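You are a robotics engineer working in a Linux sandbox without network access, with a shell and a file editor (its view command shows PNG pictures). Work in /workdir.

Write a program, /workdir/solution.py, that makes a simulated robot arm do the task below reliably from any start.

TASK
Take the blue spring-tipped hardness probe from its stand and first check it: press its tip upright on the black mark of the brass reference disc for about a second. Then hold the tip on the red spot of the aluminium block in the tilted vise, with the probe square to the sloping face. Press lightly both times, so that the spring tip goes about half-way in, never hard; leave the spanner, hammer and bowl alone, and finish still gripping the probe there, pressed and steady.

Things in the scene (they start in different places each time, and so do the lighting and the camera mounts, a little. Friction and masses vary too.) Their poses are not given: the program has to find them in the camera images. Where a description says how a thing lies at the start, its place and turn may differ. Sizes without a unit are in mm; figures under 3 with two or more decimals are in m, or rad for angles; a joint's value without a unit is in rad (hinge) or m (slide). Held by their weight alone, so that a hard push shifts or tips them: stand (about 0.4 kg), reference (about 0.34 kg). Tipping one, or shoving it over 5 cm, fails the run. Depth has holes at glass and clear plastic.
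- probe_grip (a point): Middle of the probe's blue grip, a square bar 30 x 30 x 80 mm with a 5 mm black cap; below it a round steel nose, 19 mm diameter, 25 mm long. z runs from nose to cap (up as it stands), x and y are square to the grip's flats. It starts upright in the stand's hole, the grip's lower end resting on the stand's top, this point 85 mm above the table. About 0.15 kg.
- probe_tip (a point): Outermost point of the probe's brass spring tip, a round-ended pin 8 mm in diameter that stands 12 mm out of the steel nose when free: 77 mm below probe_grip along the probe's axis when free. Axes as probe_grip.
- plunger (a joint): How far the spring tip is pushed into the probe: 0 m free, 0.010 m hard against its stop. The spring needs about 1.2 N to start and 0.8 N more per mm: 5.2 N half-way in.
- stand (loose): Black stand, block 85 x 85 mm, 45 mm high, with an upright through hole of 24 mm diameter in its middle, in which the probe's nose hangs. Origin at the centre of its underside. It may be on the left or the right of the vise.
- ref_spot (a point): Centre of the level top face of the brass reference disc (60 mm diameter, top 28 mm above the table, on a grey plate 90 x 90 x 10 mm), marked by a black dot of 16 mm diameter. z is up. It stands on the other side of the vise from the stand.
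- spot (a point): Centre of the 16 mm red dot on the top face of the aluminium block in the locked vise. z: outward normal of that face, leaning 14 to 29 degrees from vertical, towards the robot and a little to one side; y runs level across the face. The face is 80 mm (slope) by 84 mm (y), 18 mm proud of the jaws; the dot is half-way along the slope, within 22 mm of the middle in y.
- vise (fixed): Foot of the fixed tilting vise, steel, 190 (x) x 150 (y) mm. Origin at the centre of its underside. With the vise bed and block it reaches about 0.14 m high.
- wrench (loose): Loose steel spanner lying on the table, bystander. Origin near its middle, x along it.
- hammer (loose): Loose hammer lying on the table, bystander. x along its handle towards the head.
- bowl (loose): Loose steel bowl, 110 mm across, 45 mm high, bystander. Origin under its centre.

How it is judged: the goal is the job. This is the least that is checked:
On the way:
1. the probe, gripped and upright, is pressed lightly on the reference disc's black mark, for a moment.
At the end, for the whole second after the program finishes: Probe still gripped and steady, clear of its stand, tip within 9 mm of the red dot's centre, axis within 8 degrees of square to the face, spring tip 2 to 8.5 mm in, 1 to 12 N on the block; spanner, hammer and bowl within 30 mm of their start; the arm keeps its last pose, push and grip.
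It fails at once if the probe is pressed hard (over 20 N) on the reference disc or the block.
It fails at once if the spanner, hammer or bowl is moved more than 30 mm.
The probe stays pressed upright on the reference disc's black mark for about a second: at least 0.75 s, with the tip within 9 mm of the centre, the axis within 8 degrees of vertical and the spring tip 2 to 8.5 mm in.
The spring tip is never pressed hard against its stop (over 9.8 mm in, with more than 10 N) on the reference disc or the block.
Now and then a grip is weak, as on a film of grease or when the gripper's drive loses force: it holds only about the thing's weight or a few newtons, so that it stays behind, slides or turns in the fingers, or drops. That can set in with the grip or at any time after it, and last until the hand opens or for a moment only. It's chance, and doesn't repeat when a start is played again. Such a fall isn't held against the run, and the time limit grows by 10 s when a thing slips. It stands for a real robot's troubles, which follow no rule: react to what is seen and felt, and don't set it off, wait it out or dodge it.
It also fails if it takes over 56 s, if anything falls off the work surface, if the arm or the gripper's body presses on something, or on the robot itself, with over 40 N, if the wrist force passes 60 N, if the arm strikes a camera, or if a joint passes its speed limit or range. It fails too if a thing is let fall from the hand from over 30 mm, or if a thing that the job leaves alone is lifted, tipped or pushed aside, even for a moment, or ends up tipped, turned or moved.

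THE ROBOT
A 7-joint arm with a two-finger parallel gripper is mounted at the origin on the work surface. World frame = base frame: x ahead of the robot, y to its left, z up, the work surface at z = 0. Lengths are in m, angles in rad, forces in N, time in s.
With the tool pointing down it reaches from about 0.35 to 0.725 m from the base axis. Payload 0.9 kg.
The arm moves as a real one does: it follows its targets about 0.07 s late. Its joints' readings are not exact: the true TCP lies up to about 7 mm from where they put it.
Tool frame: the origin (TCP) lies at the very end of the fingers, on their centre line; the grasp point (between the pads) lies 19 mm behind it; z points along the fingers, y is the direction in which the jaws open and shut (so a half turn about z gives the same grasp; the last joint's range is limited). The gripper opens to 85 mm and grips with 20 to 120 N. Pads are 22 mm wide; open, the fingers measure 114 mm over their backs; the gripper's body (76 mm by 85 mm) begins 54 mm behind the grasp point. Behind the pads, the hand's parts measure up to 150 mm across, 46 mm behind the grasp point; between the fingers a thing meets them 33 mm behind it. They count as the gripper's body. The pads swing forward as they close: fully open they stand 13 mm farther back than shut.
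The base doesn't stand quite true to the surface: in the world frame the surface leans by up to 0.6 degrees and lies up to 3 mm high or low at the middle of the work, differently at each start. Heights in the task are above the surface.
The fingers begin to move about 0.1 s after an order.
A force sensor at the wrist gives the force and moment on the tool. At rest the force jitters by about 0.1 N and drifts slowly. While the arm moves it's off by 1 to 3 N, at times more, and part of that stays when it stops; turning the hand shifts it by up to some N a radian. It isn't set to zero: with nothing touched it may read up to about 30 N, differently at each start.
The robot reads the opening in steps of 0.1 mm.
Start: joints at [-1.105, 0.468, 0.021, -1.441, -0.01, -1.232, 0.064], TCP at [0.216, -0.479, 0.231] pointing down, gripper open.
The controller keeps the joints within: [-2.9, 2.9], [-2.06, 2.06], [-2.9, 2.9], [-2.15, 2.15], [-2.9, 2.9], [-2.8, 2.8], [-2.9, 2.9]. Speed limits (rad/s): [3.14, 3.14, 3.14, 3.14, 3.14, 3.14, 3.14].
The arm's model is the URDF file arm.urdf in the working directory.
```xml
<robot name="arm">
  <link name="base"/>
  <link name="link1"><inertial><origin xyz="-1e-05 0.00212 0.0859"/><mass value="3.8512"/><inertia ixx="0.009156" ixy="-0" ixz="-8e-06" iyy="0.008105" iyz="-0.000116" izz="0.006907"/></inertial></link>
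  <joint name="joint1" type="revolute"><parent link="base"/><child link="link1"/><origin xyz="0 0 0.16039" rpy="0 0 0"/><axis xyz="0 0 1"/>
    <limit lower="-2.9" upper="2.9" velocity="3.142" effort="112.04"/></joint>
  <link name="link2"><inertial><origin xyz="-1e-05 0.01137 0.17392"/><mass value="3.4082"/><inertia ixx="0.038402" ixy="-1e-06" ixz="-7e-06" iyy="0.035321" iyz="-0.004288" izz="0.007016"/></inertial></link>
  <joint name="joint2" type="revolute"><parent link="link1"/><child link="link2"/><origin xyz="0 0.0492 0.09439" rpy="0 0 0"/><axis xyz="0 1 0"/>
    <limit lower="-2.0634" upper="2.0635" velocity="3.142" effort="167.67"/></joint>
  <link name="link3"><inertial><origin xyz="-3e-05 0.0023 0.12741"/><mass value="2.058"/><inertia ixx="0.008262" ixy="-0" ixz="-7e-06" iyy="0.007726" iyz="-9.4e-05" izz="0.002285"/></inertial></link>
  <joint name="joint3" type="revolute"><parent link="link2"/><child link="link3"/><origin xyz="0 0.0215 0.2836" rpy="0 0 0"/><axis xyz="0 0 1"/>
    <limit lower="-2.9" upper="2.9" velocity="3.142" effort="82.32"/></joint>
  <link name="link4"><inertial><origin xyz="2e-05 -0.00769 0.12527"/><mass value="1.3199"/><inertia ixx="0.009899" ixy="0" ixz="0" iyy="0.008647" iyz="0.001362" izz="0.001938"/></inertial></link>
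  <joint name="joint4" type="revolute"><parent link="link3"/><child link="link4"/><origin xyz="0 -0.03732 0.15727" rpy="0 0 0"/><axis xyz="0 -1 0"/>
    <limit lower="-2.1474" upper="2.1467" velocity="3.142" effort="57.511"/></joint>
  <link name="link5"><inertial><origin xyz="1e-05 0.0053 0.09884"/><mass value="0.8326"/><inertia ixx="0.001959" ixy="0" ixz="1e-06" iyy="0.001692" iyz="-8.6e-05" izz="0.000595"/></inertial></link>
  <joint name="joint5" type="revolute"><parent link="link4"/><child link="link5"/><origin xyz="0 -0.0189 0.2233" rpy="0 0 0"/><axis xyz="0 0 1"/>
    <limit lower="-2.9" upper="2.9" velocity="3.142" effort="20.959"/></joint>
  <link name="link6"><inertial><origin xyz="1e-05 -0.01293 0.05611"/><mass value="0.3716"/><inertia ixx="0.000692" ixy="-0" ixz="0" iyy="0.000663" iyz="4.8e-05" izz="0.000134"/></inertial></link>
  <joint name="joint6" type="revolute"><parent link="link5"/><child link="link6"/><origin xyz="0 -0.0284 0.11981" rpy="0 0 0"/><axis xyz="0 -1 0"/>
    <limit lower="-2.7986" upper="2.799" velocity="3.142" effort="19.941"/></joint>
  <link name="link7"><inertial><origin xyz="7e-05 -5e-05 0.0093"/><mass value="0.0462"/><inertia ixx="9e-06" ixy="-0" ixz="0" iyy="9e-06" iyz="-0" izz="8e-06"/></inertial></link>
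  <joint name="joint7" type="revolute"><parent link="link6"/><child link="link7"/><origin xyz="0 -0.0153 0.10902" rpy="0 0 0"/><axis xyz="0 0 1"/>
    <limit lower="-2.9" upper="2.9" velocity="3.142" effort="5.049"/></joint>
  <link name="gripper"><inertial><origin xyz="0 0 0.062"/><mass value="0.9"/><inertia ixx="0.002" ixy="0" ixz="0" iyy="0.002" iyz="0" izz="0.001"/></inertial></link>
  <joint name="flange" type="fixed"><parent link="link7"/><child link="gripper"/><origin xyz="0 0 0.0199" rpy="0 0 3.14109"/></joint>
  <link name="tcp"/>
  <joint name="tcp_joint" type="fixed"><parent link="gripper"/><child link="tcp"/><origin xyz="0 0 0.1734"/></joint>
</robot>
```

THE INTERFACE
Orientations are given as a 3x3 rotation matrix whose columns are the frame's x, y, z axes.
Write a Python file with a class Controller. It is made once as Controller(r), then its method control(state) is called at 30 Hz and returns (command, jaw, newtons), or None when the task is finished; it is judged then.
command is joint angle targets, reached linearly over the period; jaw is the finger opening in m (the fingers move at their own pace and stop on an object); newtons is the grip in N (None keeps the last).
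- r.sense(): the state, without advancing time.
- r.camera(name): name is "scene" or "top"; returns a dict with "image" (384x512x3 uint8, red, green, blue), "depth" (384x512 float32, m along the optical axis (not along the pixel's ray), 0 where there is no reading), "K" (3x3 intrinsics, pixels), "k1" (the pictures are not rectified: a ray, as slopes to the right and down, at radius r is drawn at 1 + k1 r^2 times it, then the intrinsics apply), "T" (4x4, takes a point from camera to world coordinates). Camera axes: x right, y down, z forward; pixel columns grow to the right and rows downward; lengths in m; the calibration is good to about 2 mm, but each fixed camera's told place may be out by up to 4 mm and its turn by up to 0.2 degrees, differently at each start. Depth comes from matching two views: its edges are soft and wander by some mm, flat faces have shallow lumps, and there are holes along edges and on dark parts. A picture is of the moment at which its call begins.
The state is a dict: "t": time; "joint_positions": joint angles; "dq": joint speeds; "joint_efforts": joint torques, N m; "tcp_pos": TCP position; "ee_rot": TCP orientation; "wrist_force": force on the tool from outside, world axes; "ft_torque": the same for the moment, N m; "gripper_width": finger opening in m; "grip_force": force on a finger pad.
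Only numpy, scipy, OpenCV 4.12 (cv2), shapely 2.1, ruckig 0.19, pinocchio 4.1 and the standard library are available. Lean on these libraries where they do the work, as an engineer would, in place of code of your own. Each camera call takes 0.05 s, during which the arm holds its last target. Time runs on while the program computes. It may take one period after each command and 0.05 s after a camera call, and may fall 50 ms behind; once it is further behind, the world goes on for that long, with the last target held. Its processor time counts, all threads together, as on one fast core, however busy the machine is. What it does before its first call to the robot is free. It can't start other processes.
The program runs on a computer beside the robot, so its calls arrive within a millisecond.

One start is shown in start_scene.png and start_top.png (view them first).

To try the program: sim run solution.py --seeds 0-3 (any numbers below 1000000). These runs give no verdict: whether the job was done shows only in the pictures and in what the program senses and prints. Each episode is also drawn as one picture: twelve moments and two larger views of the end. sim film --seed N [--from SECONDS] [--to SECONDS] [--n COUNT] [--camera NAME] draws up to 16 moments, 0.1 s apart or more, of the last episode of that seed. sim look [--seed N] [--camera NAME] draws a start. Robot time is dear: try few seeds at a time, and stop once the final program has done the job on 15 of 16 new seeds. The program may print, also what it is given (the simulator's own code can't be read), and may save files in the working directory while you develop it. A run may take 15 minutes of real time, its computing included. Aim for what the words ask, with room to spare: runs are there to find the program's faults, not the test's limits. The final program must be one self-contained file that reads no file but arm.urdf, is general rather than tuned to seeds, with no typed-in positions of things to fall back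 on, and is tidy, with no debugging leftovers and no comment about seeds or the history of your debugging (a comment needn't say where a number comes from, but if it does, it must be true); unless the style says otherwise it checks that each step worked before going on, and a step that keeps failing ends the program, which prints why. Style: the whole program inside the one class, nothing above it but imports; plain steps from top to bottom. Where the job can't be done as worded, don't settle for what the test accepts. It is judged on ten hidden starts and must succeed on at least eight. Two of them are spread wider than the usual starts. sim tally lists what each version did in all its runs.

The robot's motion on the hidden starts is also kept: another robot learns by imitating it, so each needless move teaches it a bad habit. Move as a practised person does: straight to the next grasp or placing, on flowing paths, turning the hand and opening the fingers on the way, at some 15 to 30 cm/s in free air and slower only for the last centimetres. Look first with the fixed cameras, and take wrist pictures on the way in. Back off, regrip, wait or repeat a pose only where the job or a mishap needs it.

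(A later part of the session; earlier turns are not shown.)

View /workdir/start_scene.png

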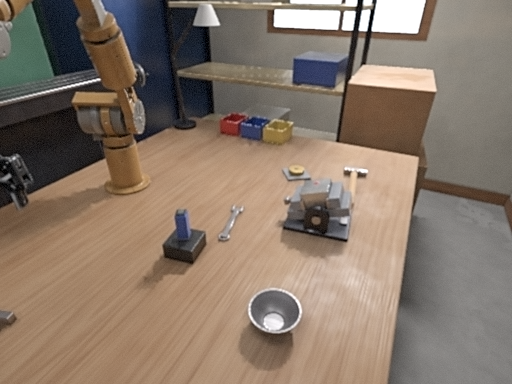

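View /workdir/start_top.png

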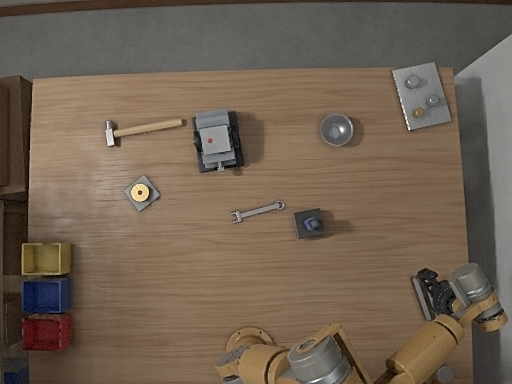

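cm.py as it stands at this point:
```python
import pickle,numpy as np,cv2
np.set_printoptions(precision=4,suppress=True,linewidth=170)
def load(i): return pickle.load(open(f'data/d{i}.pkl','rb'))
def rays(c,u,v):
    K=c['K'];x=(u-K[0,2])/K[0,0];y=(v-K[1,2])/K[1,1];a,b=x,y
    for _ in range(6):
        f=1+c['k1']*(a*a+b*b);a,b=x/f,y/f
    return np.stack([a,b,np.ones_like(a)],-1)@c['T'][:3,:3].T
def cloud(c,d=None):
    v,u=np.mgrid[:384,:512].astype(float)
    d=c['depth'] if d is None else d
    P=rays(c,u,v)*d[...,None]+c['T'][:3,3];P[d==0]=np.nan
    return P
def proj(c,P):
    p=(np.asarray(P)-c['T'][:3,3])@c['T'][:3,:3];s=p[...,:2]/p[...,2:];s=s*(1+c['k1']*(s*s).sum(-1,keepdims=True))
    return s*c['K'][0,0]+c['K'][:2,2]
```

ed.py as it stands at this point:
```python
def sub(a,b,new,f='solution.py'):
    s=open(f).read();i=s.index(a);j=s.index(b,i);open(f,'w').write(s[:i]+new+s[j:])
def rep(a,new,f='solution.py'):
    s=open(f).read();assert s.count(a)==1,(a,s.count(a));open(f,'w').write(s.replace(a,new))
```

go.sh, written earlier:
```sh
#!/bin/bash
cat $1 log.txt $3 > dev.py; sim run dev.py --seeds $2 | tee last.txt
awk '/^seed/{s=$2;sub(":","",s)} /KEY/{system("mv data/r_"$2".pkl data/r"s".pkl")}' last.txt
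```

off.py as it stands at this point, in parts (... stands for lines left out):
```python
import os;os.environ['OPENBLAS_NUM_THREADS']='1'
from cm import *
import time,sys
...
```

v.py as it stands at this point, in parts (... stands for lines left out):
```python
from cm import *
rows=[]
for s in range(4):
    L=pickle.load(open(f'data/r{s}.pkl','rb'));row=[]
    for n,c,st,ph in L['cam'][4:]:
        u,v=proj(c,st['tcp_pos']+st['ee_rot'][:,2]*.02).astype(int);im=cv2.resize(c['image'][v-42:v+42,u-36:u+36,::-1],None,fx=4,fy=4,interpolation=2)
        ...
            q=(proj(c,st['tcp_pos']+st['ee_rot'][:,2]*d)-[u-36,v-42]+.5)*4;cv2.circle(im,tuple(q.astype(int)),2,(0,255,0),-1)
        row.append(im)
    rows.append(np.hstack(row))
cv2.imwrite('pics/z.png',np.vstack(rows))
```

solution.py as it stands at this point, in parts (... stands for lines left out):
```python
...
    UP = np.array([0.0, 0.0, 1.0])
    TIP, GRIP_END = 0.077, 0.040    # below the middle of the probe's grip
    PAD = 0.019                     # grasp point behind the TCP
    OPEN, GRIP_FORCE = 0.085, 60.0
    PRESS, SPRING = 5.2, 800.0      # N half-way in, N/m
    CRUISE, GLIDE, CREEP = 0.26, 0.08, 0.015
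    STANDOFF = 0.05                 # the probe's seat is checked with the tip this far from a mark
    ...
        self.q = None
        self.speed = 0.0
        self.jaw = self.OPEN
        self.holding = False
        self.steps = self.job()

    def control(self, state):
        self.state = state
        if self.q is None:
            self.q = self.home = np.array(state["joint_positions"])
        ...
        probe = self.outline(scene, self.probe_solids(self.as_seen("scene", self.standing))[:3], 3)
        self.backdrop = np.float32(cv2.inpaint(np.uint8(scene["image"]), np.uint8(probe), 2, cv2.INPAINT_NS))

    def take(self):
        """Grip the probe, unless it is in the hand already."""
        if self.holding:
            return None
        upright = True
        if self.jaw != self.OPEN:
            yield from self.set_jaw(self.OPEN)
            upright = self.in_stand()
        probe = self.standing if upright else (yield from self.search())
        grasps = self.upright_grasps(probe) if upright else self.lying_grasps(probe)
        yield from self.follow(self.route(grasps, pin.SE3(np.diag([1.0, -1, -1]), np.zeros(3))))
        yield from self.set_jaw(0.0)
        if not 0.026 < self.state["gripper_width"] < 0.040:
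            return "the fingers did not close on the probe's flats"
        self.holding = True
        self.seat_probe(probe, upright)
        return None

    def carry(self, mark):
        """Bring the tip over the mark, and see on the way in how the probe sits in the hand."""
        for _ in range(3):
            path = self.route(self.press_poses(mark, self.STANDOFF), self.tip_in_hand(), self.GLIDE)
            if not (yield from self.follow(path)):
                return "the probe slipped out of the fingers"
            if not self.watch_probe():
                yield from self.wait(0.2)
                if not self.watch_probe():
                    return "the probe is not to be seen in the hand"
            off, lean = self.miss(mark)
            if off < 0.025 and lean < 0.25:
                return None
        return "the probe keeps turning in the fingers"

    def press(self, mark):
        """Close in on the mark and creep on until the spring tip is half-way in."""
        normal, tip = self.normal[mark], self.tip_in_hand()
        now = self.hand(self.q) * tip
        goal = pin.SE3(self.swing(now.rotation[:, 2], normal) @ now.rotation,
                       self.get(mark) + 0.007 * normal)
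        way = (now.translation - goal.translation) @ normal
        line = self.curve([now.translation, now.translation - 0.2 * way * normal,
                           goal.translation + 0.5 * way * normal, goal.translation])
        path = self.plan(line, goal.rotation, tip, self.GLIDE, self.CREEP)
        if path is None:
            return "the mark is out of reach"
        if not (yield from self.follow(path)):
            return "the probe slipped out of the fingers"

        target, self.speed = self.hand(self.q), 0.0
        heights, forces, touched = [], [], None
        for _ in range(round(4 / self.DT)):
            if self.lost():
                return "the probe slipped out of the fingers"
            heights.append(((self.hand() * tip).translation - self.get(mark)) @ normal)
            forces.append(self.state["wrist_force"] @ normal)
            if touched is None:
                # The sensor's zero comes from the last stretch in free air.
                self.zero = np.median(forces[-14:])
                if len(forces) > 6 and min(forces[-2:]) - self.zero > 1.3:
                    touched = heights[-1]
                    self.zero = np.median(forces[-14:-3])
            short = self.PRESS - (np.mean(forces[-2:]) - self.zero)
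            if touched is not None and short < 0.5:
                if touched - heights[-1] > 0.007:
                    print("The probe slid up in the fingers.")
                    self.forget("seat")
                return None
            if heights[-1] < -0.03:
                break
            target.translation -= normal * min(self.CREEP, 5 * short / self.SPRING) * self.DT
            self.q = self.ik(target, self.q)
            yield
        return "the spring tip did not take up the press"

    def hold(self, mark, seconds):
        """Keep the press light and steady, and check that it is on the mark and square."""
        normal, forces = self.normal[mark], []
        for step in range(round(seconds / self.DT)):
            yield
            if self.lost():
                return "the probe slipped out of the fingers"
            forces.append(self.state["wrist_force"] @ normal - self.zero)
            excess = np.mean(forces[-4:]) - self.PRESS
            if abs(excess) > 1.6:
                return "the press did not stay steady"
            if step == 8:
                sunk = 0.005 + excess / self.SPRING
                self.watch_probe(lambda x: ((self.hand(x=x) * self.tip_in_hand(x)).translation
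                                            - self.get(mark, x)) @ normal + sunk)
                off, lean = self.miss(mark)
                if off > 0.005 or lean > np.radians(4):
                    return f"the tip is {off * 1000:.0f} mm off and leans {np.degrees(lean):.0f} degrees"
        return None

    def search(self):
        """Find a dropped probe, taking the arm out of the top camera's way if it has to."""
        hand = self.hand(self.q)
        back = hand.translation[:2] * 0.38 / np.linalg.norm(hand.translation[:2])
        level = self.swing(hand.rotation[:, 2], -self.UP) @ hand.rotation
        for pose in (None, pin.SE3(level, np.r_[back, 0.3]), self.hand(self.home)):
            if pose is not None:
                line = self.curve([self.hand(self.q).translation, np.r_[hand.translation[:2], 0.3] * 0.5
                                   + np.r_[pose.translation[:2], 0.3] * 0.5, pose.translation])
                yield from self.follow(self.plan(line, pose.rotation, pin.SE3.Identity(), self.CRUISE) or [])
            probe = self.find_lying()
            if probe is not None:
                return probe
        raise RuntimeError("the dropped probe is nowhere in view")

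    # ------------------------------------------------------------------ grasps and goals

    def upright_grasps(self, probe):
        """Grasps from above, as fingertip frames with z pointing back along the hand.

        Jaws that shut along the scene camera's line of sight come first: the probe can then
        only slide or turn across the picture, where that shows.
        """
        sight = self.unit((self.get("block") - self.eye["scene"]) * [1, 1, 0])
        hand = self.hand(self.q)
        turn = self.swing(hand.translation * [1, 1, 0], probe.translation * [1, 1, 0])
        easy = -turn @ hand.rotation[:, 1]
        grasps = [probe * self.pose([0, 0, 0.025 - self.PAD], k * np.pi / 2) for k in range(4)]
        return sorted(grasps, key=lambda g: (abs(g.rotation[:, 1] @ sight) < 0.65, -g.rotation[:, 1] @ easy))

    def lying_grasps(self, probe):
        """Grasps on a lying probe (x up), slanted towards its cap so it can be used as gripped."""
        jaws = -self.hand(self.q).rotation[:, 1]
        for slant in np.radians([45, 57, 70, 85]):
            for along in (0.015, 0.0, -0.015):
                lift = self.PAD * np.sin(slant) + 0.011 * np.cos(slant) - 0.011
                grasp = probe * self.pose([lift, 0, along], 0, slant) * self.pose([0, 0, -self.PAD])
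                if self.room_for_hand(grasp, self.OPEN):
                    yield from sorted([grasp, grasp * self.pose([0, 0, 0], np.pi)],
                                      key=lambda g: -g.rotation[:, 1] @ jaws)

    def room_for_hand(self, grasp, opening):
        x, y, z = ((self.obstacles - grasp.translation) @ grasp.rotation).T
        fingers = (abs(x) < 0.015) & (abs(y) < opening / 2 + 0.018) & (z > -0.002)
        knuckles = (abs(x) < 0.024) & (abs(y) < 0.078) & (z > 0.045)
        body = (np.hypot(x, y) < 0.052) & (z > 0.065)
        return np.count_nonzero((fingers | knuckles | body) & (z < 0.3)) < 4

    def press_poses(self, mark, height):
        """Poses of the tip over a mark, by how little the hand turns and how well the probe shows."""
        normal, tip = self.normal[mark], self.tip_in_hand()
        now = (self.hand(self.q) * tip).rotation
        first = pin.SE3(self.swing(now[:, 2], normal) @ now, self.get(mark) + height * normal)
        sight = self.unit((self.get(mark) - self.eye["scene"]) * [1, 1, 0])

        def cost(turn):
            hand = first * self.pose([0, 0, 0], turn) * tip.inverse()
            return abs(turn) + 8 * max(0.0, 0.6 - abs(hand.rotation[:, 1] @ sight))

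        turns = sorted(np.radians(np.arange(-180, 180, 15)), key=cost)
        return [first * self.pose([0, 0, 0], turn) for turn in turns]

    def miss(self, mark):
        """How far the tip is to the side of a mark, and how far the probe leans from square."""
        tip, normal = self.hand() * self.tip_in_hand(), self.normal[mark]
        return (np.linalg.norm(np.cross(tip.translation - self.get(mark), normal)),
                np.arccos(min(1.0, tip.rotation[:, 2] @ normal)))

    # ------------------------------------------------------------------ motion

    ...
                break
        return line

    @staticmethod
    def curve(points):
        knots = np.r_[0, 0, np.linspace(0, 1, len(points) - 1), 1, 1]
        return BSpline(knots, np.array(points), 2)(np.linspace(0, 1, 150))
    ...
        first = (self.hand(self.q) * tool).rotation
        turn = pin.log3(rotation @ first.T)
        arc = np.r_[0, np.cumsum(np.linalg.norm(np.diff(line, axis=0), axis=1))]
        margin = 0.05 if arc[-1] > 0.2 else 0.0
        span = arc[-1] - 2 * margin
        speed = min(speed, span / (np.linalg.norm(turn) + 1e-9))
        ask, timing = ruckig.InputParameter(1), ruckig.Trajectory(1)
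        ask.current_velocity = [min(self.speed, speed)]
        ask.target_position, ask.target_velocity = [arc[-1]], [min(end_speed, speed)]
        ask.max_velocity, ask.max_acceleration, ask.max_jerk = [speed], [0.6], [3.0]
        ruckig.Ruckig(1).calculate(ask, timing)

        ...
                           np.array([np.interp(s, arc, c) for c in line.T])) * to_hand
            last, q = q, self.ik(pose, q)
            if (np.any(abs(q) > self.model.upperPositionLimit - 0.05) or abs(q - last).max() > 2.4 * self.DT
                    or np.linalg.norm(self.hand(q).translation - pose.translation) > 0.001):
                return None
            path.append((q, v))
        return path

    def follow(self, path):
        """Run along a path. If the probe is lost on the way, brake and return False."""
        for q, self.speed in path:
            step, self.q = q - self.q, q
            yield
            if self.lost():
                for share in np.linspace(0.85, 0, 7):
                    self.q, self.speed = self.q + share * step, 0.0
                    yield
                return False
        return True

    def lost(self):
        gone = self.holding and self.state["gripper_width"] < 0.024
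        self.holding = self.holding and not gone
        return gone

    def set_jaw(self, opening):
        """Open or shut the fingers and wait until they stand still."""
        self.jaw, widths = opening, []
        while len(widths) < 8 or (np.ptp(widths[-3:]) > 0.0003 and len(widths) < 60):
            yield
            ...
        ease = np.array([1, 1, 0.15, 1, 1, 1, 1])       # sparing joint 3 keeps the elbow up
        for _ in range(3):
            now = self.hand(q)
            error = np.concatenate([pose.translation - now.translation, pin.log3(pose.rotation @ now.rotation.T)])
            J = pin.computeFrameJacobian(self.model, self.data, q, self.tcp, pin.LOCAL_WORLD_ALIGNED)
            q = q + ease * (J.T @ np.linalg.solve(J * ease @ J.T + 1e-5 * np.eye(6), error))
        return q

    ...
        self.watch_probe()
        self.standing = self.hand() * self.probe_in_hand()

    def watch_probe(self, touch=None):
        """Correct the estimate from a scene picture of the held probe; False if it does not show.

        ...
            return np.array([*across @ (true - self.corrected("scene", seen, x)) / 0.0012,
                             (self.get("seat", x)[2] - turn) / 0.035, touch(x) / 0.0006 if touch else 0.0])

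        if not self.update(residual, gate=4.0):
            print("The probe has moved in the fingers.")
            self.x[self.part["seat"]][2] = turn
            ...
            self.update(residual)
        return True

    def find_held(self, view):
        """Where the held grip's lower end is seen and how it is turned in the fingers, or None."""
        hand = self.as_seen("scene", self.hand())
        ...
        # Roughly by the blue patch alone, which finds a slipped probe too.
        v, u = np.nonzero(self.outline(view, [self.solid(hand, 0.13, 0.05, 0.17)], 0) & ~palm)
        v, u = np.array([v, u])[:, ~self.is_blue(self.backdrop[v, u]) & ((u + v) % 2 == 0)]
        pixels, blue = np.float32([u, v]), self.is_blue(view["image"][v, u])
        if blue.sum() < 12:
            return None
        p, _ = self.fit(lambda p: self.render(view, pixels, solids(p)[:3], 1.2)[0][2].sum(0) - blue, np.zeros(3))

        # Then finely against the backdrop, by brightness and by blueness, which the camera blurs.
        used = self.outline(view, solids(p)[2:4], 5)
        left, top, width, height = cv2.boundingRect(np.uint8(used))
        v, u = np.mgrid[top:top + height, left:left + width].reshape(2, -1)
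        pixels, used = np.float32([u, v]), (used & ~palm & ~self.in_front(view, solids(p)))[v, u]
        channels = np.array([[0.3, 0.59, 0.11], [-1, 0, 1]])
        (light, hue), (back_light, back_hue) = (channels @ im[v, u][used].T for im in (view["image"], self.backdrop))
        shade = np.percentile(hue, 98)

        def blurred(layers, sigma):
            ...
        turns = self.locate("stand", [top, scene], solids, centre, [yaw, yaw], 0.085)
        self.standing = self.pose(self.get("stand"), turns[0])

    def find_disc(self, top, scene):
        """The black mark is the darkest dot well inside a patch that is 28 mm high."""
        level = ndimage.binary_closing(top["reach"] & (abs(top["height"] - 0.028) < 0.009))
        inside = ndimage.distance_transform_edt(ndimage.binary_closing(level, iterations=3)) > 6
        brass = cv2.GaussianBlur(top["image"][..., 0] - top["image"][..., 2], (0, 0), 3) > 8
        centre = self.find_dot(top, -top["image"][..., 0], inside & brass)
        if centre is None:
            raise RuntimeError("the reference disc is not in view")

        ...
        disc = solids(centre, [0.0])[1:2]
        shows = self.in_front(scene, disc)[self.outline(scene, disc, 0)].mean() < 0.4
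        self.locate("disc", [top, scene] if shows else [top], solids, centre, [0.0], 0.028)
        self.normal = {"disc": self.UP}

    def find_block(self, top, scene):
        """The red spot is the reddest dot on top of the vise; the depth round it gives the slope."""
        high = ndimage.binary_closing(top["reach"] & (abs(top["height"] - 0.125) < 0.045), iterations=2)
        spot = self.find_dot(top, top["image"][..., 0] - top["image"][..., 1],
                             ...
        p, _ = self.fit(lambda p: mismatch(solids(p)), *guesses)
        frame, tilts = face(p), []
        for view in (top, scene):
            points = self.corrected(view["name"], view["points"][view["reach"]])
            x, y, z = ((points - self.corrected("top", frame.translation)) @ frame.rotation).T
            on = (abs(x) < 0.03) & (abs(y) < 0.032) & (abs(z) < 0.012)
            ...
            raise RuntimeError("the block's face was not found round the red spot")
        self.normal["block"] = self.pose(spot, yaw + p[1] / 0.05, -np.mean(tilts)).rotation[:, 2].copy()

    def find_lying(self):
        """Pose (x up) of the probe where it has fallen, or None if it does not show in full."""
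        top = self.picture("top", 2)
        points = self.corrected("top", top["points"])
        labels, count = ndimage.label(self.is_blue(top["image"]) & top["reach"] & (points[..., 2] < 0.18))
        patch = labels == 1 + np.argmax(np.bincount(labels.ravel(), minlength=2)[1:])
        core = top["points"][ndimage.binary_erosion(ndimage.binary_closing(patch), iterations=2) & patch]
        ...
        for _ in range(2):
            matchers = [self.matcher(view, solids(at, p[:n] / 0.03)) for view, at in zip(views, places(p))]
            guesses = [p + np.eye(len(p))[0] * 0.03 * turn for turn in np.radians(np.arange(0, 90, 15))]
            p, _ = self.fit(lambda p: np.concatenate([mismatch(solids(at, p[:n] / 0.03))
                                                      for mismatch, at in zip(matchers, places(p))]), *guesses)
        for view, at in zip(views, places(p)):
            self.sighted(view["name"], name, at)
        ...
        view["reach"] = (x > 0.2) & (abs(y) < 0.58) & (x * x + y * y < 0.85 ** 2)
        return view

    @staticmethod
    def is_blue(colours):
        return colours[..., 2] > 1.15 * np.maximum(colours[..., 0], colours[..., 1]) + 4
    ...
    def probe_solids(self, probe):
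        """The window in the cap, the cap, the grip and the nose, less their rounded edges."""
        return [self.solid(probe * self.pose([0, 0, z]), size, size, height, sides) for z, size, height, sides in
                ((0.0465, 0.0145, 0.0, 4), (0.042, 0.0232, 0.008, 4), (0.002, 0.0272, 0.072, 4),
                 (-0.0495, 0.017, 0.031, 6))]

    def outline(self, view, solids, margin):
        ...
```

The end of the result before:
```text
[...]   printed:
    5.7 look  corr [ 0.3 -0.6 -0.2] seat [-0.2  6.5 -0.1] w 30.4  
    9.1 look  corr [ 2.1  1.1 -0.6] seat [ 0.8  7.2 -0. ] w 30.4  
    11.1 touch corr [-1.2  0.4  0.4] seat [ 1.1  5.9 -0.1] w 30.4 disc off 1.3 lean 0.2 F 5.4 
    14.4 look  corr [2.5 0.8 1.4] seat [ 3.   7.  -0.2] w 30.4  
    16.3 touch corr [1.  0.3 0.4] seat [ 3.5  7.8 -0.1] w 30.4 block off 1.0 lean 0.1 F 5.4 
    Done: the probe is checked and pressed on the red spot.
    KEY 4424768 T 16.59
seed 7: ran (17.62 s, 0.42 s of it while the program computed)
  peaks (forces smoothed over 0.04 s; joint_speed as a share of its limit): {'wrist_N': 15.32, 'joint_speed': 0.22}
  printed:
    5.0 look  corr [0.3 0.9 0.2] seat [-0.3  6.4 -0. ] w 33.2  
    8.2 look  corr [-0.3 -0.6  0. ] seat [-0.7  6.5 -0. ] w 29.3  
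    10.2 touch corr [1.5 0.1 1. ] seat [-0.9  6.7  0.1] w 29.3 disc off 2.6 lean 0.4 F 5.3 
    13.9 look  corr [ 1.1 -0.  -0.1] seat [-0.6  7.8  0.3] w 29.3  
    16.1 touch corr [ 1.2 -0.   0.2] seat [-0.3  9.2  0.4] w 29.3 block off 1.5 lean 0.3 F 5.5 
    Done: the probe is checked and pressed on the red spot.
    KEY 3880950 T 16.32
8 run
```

```bash
cd /workdir; cat > rp.py <<'E'
import os;os.environ['OPENBLAS_NUM_THREADS']='1'
from cm import *
import sys,time
src=open('solution.py').read()
src=src.replace("        if not self.update(residual, gate","        self.res=residual(self.x)\n        if not self.update(residual, gate")
exec(src)
class R:
    def camera(s,n):return s.d[n].pop(0)
    def sense(s):return s.st
rows=[]
for s in sys.argv[1:]:
    L=pickle.load(open(f'data/r{s}.pkl','rb'));r=R();r.d={n:[x[1] for x in L['cam'][:5] if x[0]==n] for n in('top','scene')}
    c=Controller(r);c.survey();row=[];print(s)
    for k,(n,cam,st,ph) in enumerate(L['cam'][5:10]):
        if n!='scene':break
        r.d={'scene':[cam]};r.st=c.state=st;c.res=None;m='disc' if k<3 else 'block'
        gap=lambda x:((c.hand(x=x)*c.tip_in_hand(x)).translation-c.get(m,x))@c.normal[m]+.005
        if k==0:c.seat_probe(c.standing,True)
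        else:c.watch_probe(gap if gap(c.x)<.02 else None)
        print('   ',c.res if c.res is None else c.res.round(1))
        P=c.as_seen('scene',c.hand()*c.probe_in_hand());u,v=c.project(cam,P.act(-.035*c.UP)).astype(int)
        im=cv2.resize(cam['image'][v-27:v+27,u-16:u+16,::-1],None,fx=6,fy=6,interpolation=2);px=lambda p:np.int32((c.project(cam,p)-[u-16,v-27]+.5)*6)
        cv2.polylines(im,[cv2.convexHull(px(c.probe_solids(P)[2].reshape(-1,3)))],True,(0,255,0))
        cv2.circle(im,tuple(px(c.as_seen('scene',c.pose(c.get(m))).translation)),1,(0,255,0),-1);row.append(im)
    rows.append(np.hstack(row+[row[0]*0]*(5-len(row))))
if len(rows)%2:rows.append(rows[0]*0)
cv2.imwrite('pics/z.png',np.vstack([np.hstack(rows[i:i+2]) for i in range(0,len(rows),2)]))
E
python rp.py 0 1 2 3 4 5 6 7
```

View /workdir/pics/z.png

```text
0
    [ 1.7 -1.5  0.1  0. ]
    [-2.1 -1.6 -0.2  0. ]
    [-0.6 -0.6 -0.7 -1.1]
    [-1.9 -0.9 -0.7  0. ]
    [-1.   1.   0.5  0.4]
1
    [ 0.2 -2.6 -0.1  0. ]
    [ 1.8 -3.   0.8  0. ]
    [ 0.4 -1.   0.9 -3.5]
    [0.3 1.4 0.5 0. ]
    [-0.6  0.5  0.4  1.2]
2
    [-0.1 -1.5 -2.1  0. ]
    [ 3.1 -1.7  1.2  0. ]
    [-1.2 -0.4 -0.1 -2.1]
    [-0.4  0.4 -0.3  0. ]
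    [-0.4  1.2  0.8  2.1]
3
    [-1.4 -0.2 -1.6  0. ]
    [ 0.5 -0.3 -0.4  0. ]
    [ 0.   0.1 -0.2 -4.1]
    [ 0.8 -0.6  0.8  0. ]
    [ 0.6 -0.2  0.5  0.5]
4
    [-0.8 -2.2 -1.5  0. ]
    None
    None
    None
    None
5
    [-0.3 -1.4 -1.   0. ]
    [ 1.9  0.8 -0.4  0. ]
    [ 0.5 -2.2 -0.4 -2.6]
    [-0.6 -1.5 -0.8  0. ]
    [-1.3  1.3 -0.4 -0.3]
6
    [-0.8  0.7  0.6  0. ]
    [-2.  -0.4 -0.3  0. ]
    [ 1.5 -1.5  0.7 -1.1]
    [-0.7 -2.8  0.1  0. ]
    [-0.8 -1.5 -0.1 -1.2]
7
    [-0.5 -1.   0.1  0. ]
    [ 0.3  0.7 -0.1  0. ]
    [-1.2  0.5 -0.9 -3.3]
    [-1.5 -1.  -0.6  0. ]
    [-1.9 -1.  -0.9 -5.1]
```

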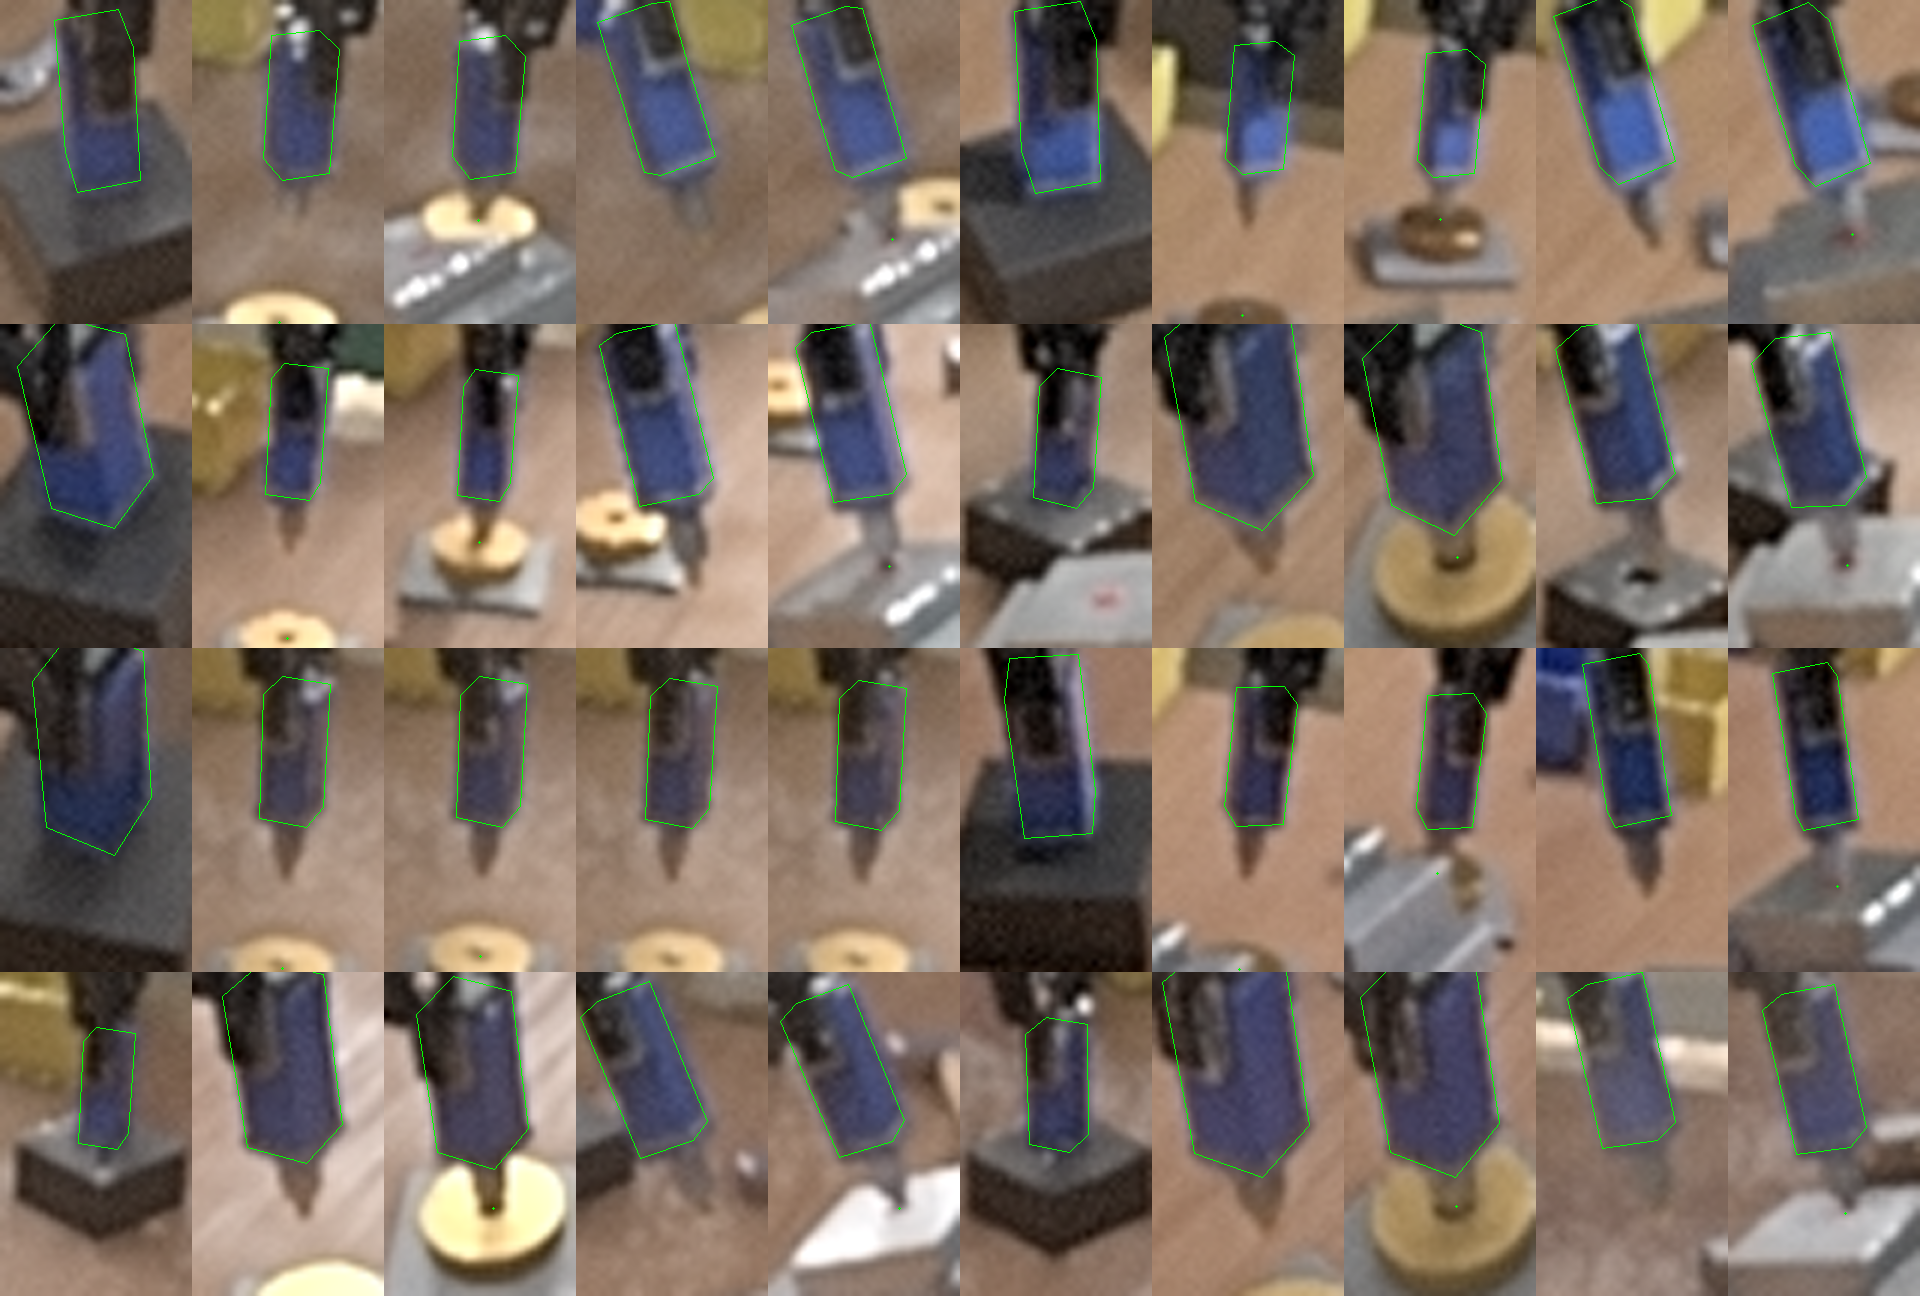

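```bash
cd /workdir; python - <<'E'
from ed import *
rep('''        self.holding = False
        self.steps''','''        self.holding = False
        self.slips = 0              # times the probe has moved in the present grip
        self.in_sight = True        # whether the last look at the held probe found it
        self.normal = {"disc": self.UP}
        self.steps''')
rep('        self.normal = {"disc": self.UP}\n\n    def find_block','\n    def find_block')
sub('    def take(','    # ------------------------------------------------------------------ grasps','''    def take(self):
        """Get a firm grip on the probe, unless the hand has one already."""
        if self.holding:
            if not self.loose():
                return None
            trouble = yield from self.put_back()
            if trouble:
                return trouble
        upright = True
        if self.jaw != self.OPEN:
            yield from self.set_jaw(self.OPEN)
            upright = self.in_stand()
        probe = self.standing if upright else (yield from self.search())
        grasps = self.upright_grasps(probe) if upright else self.lying_grasps(probe)
        yield from self.follow(self.route(grasps, self.FINGERTIPS))
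        yield from self.set_jaw(0.0)
        if not 0.026 < self.state["gripper_width"] < 0.042:
            return "the fingers did not close on the probe's grip"
        if self.state["grip_force"] < self.WEAK_FORCE:
            return "the fingers closed weakly"
        self.holding = True
        self.seat_probe(probe, upright)
        self.slips = 0
        return None

    def carry(self, mark):
        """Bring the tip over the mark, and see on the way in how the probe sits in the hand."""
        trouble = yield from self.come_over(self.get(mark), self.normal[mark])
        if not trouble and self.loose():
            yield from self.wait(0.2)
            return "the grip is loose"
        return trouble

    def press(self, mark):
        """Close in on the mark and creep on until the spring tip is half-way in."""
        normal, tip = self.normal[mark], self.tip_in_hand()
        trouble = yield from self.close_in(self.get(mark), normal)
        if trouble:
            return trouble
        heights, forces, touched = [], [], None
        for _ in range(round(5 / self.DT)):
            if self.lost():
                return self.DROPPED
            heights.append(((self.hand() * tip).translation - self.get(mark)) @ normal)
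            forces.append(self.state["wrist_force"] @ normal)
            if touched is None:
                # The sensor's zero comes from the last stretch in free air.
                self.zero = np.median(forces[-14:-3] or forces[:1])
                if len(forces) > 5 and min(forces[-2:]) - self.zero > 1.3:
                    touched = heights[-1]
            elif max(forces[-2:]) - self.zero < 0.8:
                touched = None
            short = self.PRESS - (np.mean(forces[-2:]) - self.zero)
            if touched is not None and short < 0.55:
                if touched - heights[-1] > 0.007:
                    print("The probe slid up in the fingers.")
                    self.slips += 1
                    self.forget("seat", [0.003, 0.02, 0.05])
                return None
            if heights[-1] < -0.035:
                break
            yield from self.creep(-normal * min(self.CREEP, 5 * short / self.SPRING))
        self.slips += 2
        return "the spring tip did not take up the press"

    def hold(self, mark, seconds):
        """Stay pressed, and check that the press is light, steady, on the mark and square."""
        normal, forces = self.normal[mark], []
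        for step in range(round(seconds / self.DT)):
            yield
            if self.lost():
                return self.DROPPED
            forces.append(self.state["wrist_force"] @ normal - self.zero)
            excess = np.mean(forces[-4:]) - self.PRESS
            if abs(excess) > 1.6:
                return "the press did not stay steady"
            if step == 8:
                sunk = 0.005 + excess / self.SPRING
                self.watch_probe(lambda x: ((self.hand(x=x) * self.tip_in_hand(x)).translation
                                            - self.get(mark, x)) @ normal + sunk)
                off, lean = self.miss(self.get(mark), normal)
                if off > 0.005 or lean > np.radians(4):
                    return f"the tip is {off * 1000:.0f} mm off and leans {np.degrees(lean):.0f} degrees"
        return "the grip is weak" if self.state["grip_force"] < self.WEAK_FORCE else None

    def come_over(self, place, normal):
        """Carry the tip to the standoff over a place, and square up again if the probe has turned."""
        self.cov[self.part["play"], self.part["play"]] += np.diag(self.prior["play"]) ** 2
        for _ in range(2):
            path = self.route(self.tip_poses(place, normal), self.tip_in_hand(), self.GLIDE)
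            trouble = yield from self.follow(path)
            if trouble:
                return trouble
            self.watch_probe()
            off, lean = self.miss(place, normal)
            if off < 0.02 and lean < 0.2:
                return None
        return "the probe keeps turning in the fingers"

    def close_in(self, place, normal):
        """Glide on from the standoff, to be centred and at creeping speed just short of the place."""
        tip = self.tip_in_hand()
        now = self.hand(self.q) * tip
        end = place + normal * (0.007 if self.in_sight else 0.025)
        path = self.plan(self.hop(now.translation, end, normal),
                         self.swing(now.rotation[:, 2], normal) @ now.rotation, tip, self.GLIDE, self.CREEP)
        return (yield from self.follow(path)) if path else "the last stretch is out of reach"

    # ------------------------------------------------------------------ after a slip

    def lost(self):
        gone = self.holding and self.state["gripper_width"] < 0.015
        self.holding = self.holding and not gone
        return gone

    def loose(self):
        """Whether the grip is weak, keeps slipping, or is down to the end of the probe."""
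        return self.state["grip_force"] < self.WEAK_FORCE or self.slips > 1 or self.get("seat")[1] > 0.03

    def put_back(self):
        """Stand the probe in its hole for a fresh grip, feeling round if the nose meets the rim."""
        pushed = (self.standing.translation - self.get("stand")) * [1, 1, 0]
        pushed *= 1 - 0.0025 / max(0.0025, np.linalg.norm(pushed))      # less the play in the hole
        hole = self.get("stand") + pushed - self.GRIP_END * self.UP
        for offset in 0.0035 * np.array([[0, 0, 0], [0, 1, 0], [0, -1, 0], [1, 0, 0], [-1, 0, 0]]):
            trouble = ((yield from self.come_over(hole + offset, self.UP))
                       or (yield from self.close_in(hole + offset, self.UP)))
            if trouble:
                return trouble
            forces, depth = [], 0.0
            while depth < 0.042 and (len(forces) < 6 or forces[-1] - np.median(forces[:6]) < 3):
                yield from self.creep(-1.5 * self.CREEP * self.UP)
                forces.append(self.state["wrist_force"][2])
                depth = hole[2] - (self.hand() * self.tip_in_hand()).translation[2]
            self.q = self.ik(self.hand(), self.q)
            self.watch_probe()
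            probe = self.hand() * self.probe_in_hand()
            if probe.translation[2] - self.get("stand")[2] < 0.012:
                self.standing = pin.SE3(self.swing(probe.rotation[:, 2], self.UP) @ probe.rotation,
                                        hole + offset + self.GRIP_END * self.UP)
                self.holding = False
                return None
        return "the probe would not go back into its stand"

    def search(self):
        """Find a dropped probe, taking the arm out of the top camera's way if it has to."""
        hand = self.hand(self.q)
        drawn_in = pin.SE3(self.swing(hand.rotation[:, 2], -self.UP) @ hand.rotation,
                           0.36 * self.unit(hand.translation * [1, 1, 0]) + 0.28 * self.UP)
        for aside in (None, drawn_in, self.hand(self.home)):
            if aside is not None:
                turned = [aside * self.FINGERTIPS * self.pose([0, 0, 0], turn) for turn in (0, 1.5, -1.5)]
                yield from self.follow(self.route(turned, self.FINGERTIPS, entry=0.02))
            top = self.picture("top", 2)
            probe = self.find_lying(top)
            if probe is not None:
                self.map_obstacles(top, probe)
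                self.recheck_disc(top)
                return probe
        raise RuntimeError("the dropped probe is nowhere in view")

''')
sub('                if self.room_for_hand(grasp, self.OPEN)','    @staticmethod\n    def curve','''                if self.room_for_hand(grasp * self.FINGERTIPS):
                    yield from sorted([grasp, grasp * self.pose([0, 0, 0], np.pi)],
                                      key=lambda g: -g.rotation[:, 1] @ jaws)

    def room_for_hand(self, hand):
        """Whether the fingers, knuckles and wrist at a TCP pose are clear of things and the table."""
        x, y, z = ((self.obstacles - hand.translation) @ hand.rotation).T
        fingers = (abs(x) < 0.014) & (abs(y) < (0.032 if self.holding else 0.059)) & (z < 0.0)
        knuckles = (abs(x) < 0.024) & (abs(y) < 0.078) & (z < -0.05)
        body = np.hypot(x, y) < np.interp(-z, [0.06, 0.07, 0.2, 0.25], [0, 0.052, 0.052, 0.1])
        return (np.count_nonzero((fingers | knuckles | body) & (z > -0.35)) < 4
                and hand.act(-0.3 * self.UP)[2] > 0.1)

    def tip_poses(self, place, normal):
        """Standoff poses of the tip, by how little the hand turns and how well a slip would show."""
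        tip = self.tip_in_hand()
        now = (self.hand(self.q) * tip).rotation
        square = pin.SE3(self.swing(now[:, 2], normal) @ now, place)
        sight = self.unit((place - self.eye["scene"]) * [1, 1, 0])

        def cost(turn):
            jaws = (square * self.pose([0, 0, 0], turn)).rotation[:, 1]
            return abs(turn) + 8 * max(0.0, 0.6 - abs(jaws @ sight))

        for turn in sorted(np.radians(np.arange(-180, 180, 15)), key=cost):
            if self.room_for_hand(square * self.pose([0, 0, -0.005], turn) * tip.inverse()):
                yield square * self.pose([0, 0, self.STANDOFF], turn)

    def miss(self, place, normal):
        """How far the tip is to the side of a place, and how far the probe leans from square."""
        tip = self.hand() * self.tip_in_hand()
        return (np.linalg.norm(np.cross(tip.translation - place, normal)),
                np.arccos(min(1.0, tip.rotation[:, 2] @ normal)))

    # ------------------------------------------------------------------ motion

    def route(self, goals, tool, end_speed=0.0, entry=None):
        """Path of a frame in the hand to the first goal within reach, arriving down the goal's z."""
        start = (self.hand(self.q) * tool).translation
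        for goal in goals:
            end, back = goal.translation, goal.rotation[:, 2]
            if np.linalg.norm(np.cross(start - end, back)) < 0.06:
                self.speed = 0.0
                ways = [(self.hop(start, end, back), 0.0)]
            else:
                ways = ((self.arch(start, end, back, entry or (0.05 if self.holding else 0.11), least), end_speed)
                        for least in (0.0, 0.1))
            for line, last_speed in ways:
                path = self.plan(line, goal.rotation, tool, self.CRUISE, last_speed)
                if path:
                    return path
        raise RuntimeError("the hand has no free way to its goal")

    def hop(self, start, end, back):
        """A short way along `back` or against it, with the sideways part done at its upper end."""
        drop = (start - end) @ back
        if drop < -0.015:
            return self.curve([start, start - 0.2 * drop * back, start - 0.8 * drop * back, end])
        drop = max(drop, np.linalg.norm(np.cross(start - end, back)))
        return self.curve([start, 0.5 * start + 0.5 * end + 0.3 * drop * back, end + 0.6 * drop * back,
                           end + 0.2 * drop * back, end])

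    def arch(self, start, end, back, entry, least):
        """The lowest smooth arch that clears what stands on the way; a held probe rises straight first."""
        rise = [start + 0.03 * self.UP, start + 0.065 * self.UP] if self.holding else []
        for extra in least + np.arange(0.0, 0.16, 0.015):
            over = end + back * entry + extra * self.UP
            knee = 0.85 * start + 0.15 * over
            knee[2] = max(over[2], start[2] + (0.1 if self.holding else 0.0))
            line = self.curve([start, *rise, knee, over, end + back * 0.01, end])
            far = np.minimum(*(np.linalg.norm((line - p)[:, :2], axis=1) for p in (start, end))) > 0.04
            below = self.obstacle_tree.query_ball_point(line[far, :2], 0.04)
            if all(z > self.obstacles[i, 2].max(initial=0.0) + 0.04 for z, i in zip(line[far, 2], below)):
                break
        return line

''')
sub('        margin = 0.05 if arc','        ask, timing','''        length = max(arc[-1], 0.05 * np.linalg.norm(turn), 0.005)
        arc *= length / (arc[-1] + 1e-12)
        margin = 0.05 if length > 0.2 else 0.0      # no turning at the ends of a long way
        span = length - 2 * margin
        speed = min(speed, span / (np.linalg.norm(turn) + 1e-9))
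''')
rep('= [arc[-1]], [min','= [length], [min')
rep('''pose.translation) > 0.001):''','''pose.translation) > 0.001
                    or len(path) % 3 == 2 and not self.room_for_hand(pose)):''')
sub('    def follow(','    def set_jaw','''    def follow(self, path):
        """Run along a path, but brake if the probe is lost on the way."""
        for q, self.speed in path:
            step, self.q = q - self.q, q
            yield
            if self.lost():
                for share in np.linspace(0.85, 0, 7):
                    self.q, self.speed = self.q + share * step, 0.0
                    yield
                return self.DROPPED
        return None

    def creep(self, velocity):
        """Go straight on for one period."""
        hand = self.hand(self.q)
        self.q = self.ik(pin.SE3(hand.rotation, hand.translation + velocity * self.DT), self.q)
        self.speed = 0.0
        yield

''')
rep('''    OPEN, GRIP_FORCE = 0.085, 60.0
''','''    OPEN, GRIP_FORCE, WEAK_FORCE = 0.085, 60.0, 15.0
''')
rep('''    TRIES = 5
''','''    TRIES = 5
    FINGERTIPS = pin.SE3(np.diag([1.0, -1.0, -1.0]), np.zeros(3))   # the TCP with z back along the hand
    DROPPED = "the probe slipped out of the fingers"
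''')
rep('Grasps from above, as fingertip frames with z pointing back along the hand.','Grasps from above, as poses of the fingertips.')
sub('    def watch_probe','    def find_held','''    def watch_probe(self, touch=lambda x: 0.0):
        """Correct the estimate from a scene picture of the held probe.

        `touch` gives, for a filter state, the gap between the tip and a surface that it is on.
        """
        self.state = self.r.sense()
        found = self.find_held(self.picture("scene"))
        self.in_sight = found is not None
        if not self.in_sight:
            self.update(lambda x: touch(x) / 0.0008)
            return
        seen, turn = found
        across = self.sight_axes("scene", seen)[:2]

        def residual(x):
            true = (self.hand(x=x) * self.probe_in_hand(x)).act(-self.GRIP_END * self.UP)
            return np.array([*across @ (true - self.corrected("scene", seen, x)) / 0.001,
                             (self.get("seat", x)[2] - turn) / 0.03, touch(x) / 0.0008])

        if not self.update(residual, gate=4.2):
            print("The probe has moved in the fingers.")
            self.slips += 1
            self.x[self.part["seat"]][2] = turn
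            self.forget("seat")
            self.update(residual)

''')
sub('        pixels, blue = np.float32([u, v]), self.is_blue','        p, _ = self.fit(lambda p: self.render','''        pixels, blue = np.float32([u, v]), view["image"][v, u] @ [-1, 0, 1]
        if np.count_nonzero(blue > 6) < 10:
            return None
        blue = (1.5 * blue / np.sort(blue)[-10]).clip(0, 1)
''')
rep('''        used = self.outline(view, solids(p)[2:4], 5)
''','''        used, hidden = self.outline(view, solids(p)[2:4], 5), palm | self.in_front(view, solids(p))
        rim = self.outline(view, [solids(p)[2][0]], 1)
        if not rim.any() or np.mean(hidden[rim] | self.is_blue(self.backdrop[rim])) > 0.5:
            return None
''')
rep('(used & ~palm & ~self.in_front(view, solids(p)))[v, u]','(used & ~hidden)[v, u]')
rep('shade = np.percentile(hue, 98)','shade = max(15.0, np.percentile(hue, 98))')
rep('(0.002, 0.0272, 0.072, 4)','(0.0025, 0.0272, 0.071, 4)');rep('(-0.0495, 0.017, 0.031, 6)','(-0.049, 0.017, 0.032, 6)')
sub('    def find_disc','        if centre is None','''    def find_mark(self, top):
        """The disc's black mark is the darkest dot well inside a brass patch that is 28 mm high."""
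        level = top["reach"] & (abs(self.height(self.corrected("top", top["points"])) - 0.028) < 0.009)
        inside = ndimage.distance_transform_edt(ndimage.binary_closing(level, iterations=3)) > 6
        brass = cv2.GaussianBlur(top["image"][..., 0] - top["image"][..., 2], (0, 0), 3) > 20
        return self.find_dot(top, -top["image"][..., 0], inside & brass)

    def recheck_disc(self, top):
        """Follow the disc if the falling probe has knocked it aside."""
        seen = self.find_mark(top)
        if seen is not None:
            shift = (self.corrected("top", seen) - self.get("disc")) * [1, 1, 0]
            if 0.003 < np.linalg.norm(shift) < 0.05:
                self.x[self.part["disc"]] += shift

    def find_disc(self, top, scene):
        centre = self.find_mark(top)
''')
rep('def find_lying(self):','def find_lying(self, top):')
rep('''        top = self.picture("top", 2)
        points = self.corrected''','        points = self.corrected')
rep('labels, count = ndimage.label(self.is_blue','labels, _ = ndimage.label(self.is_blue')
rep('''np.concatenate([mismatch(solids(at, p[:n] / 0.03))
                                                      for mismatch, at in zip(matchers, places(p))]), *guesses)''','''np.concatenate([
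                weight * mismatch(solids(at, p[:n] / 0.03))
                for weight, mismatch, at in zip((0.6, 1.0), matchers, places(p))]), *guesses)''')
rep("gap if gap(c.x)<.02 else None","gap if gap(c.x)<.02 else lambda x:0.",'rp.py')
E
cat > tr.txt <<'E'

_C2 = Controller
class Controller(_C2):
    def watch_probe(s, *touch):
        a = (s.hand() * s.tip_in_hand()).translation.copy(); q = s.state['joint_positions']
        super().watch_probe(*touch)
        b = (s.hand(q) * s.tip_in_hand()).translation
        ms = lambda m: s.miss(s.get(m), s.normal[m]); m = min(('disc', 'block'), key=lambda m: ms(m)[0]); off, lean = ms(m)
        print(f"{s.state['t']:.1f} {'touch' if touch else 'look '} corr", ((b - a) * 1e3).round(1), 'seat', (s.get('seat') * [1e3, 1e3, 57.3]).round(1), f"w {s.state['gripper_width']*1e3:.1f} g {s.state['grip_force']:.0f}",
              f"{m} off {off*1e3:.1f} lean {np.degrees(lean):.1f} F {s.state['wrist_force']@s.normal[m]-s.zero:.1f}" if touch else '', '' if s.in_sight else 'UNSEEN')
    def find_lying(s, top):
        p = super().find_lying(top); print('lying', None if p is None else (p.translation.round(3), p.rotation[:, 2].round(2))); return p
E
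cat > inj.txt <<'E'

_C3 = Controller
class Controller(_C3):
    t0 = None; done = False
    def loose(s):
        if s.mode == 'loose' and not s.done and s.state['t'] > s.t0 + s.when: s.done = True; s.slips = 2
        return super().loose()
    def control(s, st):
        o = super().control(st)
        if s.t0 is None and s.holding:
            s.t0 = st['t']; s.mode, s.when = PLAN[int(abs(s.eye['top'][0]) * 1e7)]; print('INJECT', s.mode, s.when)
        if o and s.t0 and s.mode == 'drop' and 0 < st['t'] - s.t0 - s.when < .5: return o[0], .036, o[2]
        return o
KEYS = [4118495, 4070104, 4040655, 4070506, 4046678, 4057493, 4424768, 3880950]
E
cat tr.txt inj.txt > x.txt; echo "PLAN=dict(zip(KEYS,[('drop',0),('loose',5),('drop',.8),('drop',2.0),('loose',0),('drop',2.3),('drop',1.3),('drop',6.2)]))" >> x.txt
./go.sh solution.py 0-3 x.txt
```

```text
seed 0: ran (18.39 s, 0.33 s of it while the program computed)
  peaks (forces smoothed over 0.04 s; joint_speed as a share of its limit): {'wrist_N': 11.93, 'joint_speed': 0.31}
  printed:
    4.1 look  corr [-1.1  0.9  0.3] seat [-0.6  5.4 -0. ] w 29.2 g 61  
    INJECT drop 0
    5.1 s, disc: the probe slipped out of the fingers.
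    7.7 look  corr [ 0.5  0.3 -0. ] seat [0.  6.3 0.2] w 29.2 g 62  
    10.3 look  corr [ 2.2 -0.7  0.3] seat [1.5 6.  0.3] w 29.2 g 60  
    12.3 touch corr [ 0.3 -0.2  0.4] seat [1.5 6.1 0.5] w 29.2 g 61 disc off 0.7 lean 0.2 F 5.1 
    14.9 look  corr [ 2.1  0.7 -0.6] seat [1.2 8.  0.7] w 29.2 g 60  
    16.8 touch corr [-0.2 -1.  -0.6] seat [0.6 8.4 0.6] w 29.2 g 61 block off 0.7 lean 0.1 F 5.1 
    Done: the probe is checked and pressed on the red spot.
    KEY 4118495 T 17.09
seed 1: ran (23.24 s, 0.38 s of it while the program computed)
  peaks (forces smoothed over 0.04 s; joint_speed as a share of its limit): {'wrist_N': 14.63, 'joint_speed': 0.32}
  printed:
    4.1 look  corr [-0.1  1.9  0.4] seat [-0.4  5.5  0.2] w 29.4 g 59  
    INJECT loose 5
    7.4 look  corr [-1.3  0.7  1.5] seat [-2.4  6.   0.1] w 29.4 g 59  
    9.4 touch corr [-0.3 -0.3  0.3] seat [-2.5  6.3 -0.1] w 29.4 g 59 disc off 0.8 lean 0.1 F 5.5 
    13.3 look  corr [-0.1 -1.9 -0.9] seat [-3.2  6.8 -0.2] w 29.4 g 59  
    16.0 look  corr [0.2 0.6 0. ] seat [-3.2  6.9 -0.2] w 29.4 g 61  
    17.7 look  corr [0.3 0.8 0.1] seat [0.2 5.4 0.2] w 29.6 g 58  
    19.8 look  corr [-0.4 -0.2 -0.4] seat [-0.4  5.3  0.3] w 29.6 g 58  
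    21.7 touch corr [ 0.2 -0.2 -0.3] seat [-0.6  5.7  0.3] w 29.6 g 58 block off 0.5 lean 0.0 F 5.5 
    Done: the probe is checked and pressed on the red spot.
    KEY 4070104 T 21.94
seed 2: ran (10.27 s, 0.72 s of it while the program computed)
  peaks (forces smoothed over 0.04 s; joint_speed as a share of its limit): {'wrist_N': 16.88, 'joint_speed': 0.4}
  printed:
    3.6 look  corr [-0.   0.8  0.1] seat [-0.8  5.9  0.3] w 29.3 g 61  
    INJECT drop 0.8
    5.4 s, disc: the probe slipped out of the fingers.
    lying (array([ 0.518, -0.175,  0.013]), array([0.62, 0.78, 0.  ]))
    Stopped: the hand has no free way to its goal.
    KEY 4040655 T 8.75
seed 3: ran (23.34 s, 0.46 s of it while the program computed)
  peaks (forces smoothed over 0.04 s; joint_speed as a share of its limit): {'wrist_N': 11.37, 'joint_speed': 0.7}
  printed:
    5.1 look  corr [ 1.   0.2 -0. ] seat [-0.5  6.4  0.3] w 30.0 g 58  
    INJECT drop 2.0
    8.1 s, disc: the probe slipped out of the fingers.
    lying (array([ 0.499, -0.262,  0.013]), array([-0.62, -0.78,  0.  ]))
    14.4 look  corr [-2.3 -2.2  2.4] seat [ 0.5 -0.7 45. ] w 28.6 g 62  
    16.5 touch corr [ 1.5 -1.1  1.9] seat [-0.2 -0.7 45.3] w 28.6 g 63 disc off 3.1 lean 0.4 F 5.5 
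    19.9 look  corr [-1.8  0.2 -0.6] seat [-1.3 -0.4 45.3] w 28.6 g 62  
    21.8 touch corr [0.1 0.3 0.2] seat [-1.3 -0.5 45.5] w 28.6 g 63 block off 0.2 lean 0.1 F 5.3 
    Done: the probe is checked and pressed on the red spot.
    KEY 4070506 T 22.04
seed 0 drawn, picture: /workdir/pics/film_24_0.png
seed 1 drawn, picture: /workdir/pics/film_24_1.png
seed 2 drawn, picture: /workdir/pics/film_24_2.png
seed 3 drawn, picture: /workdir/pics/film_24_3.png
4 run
```

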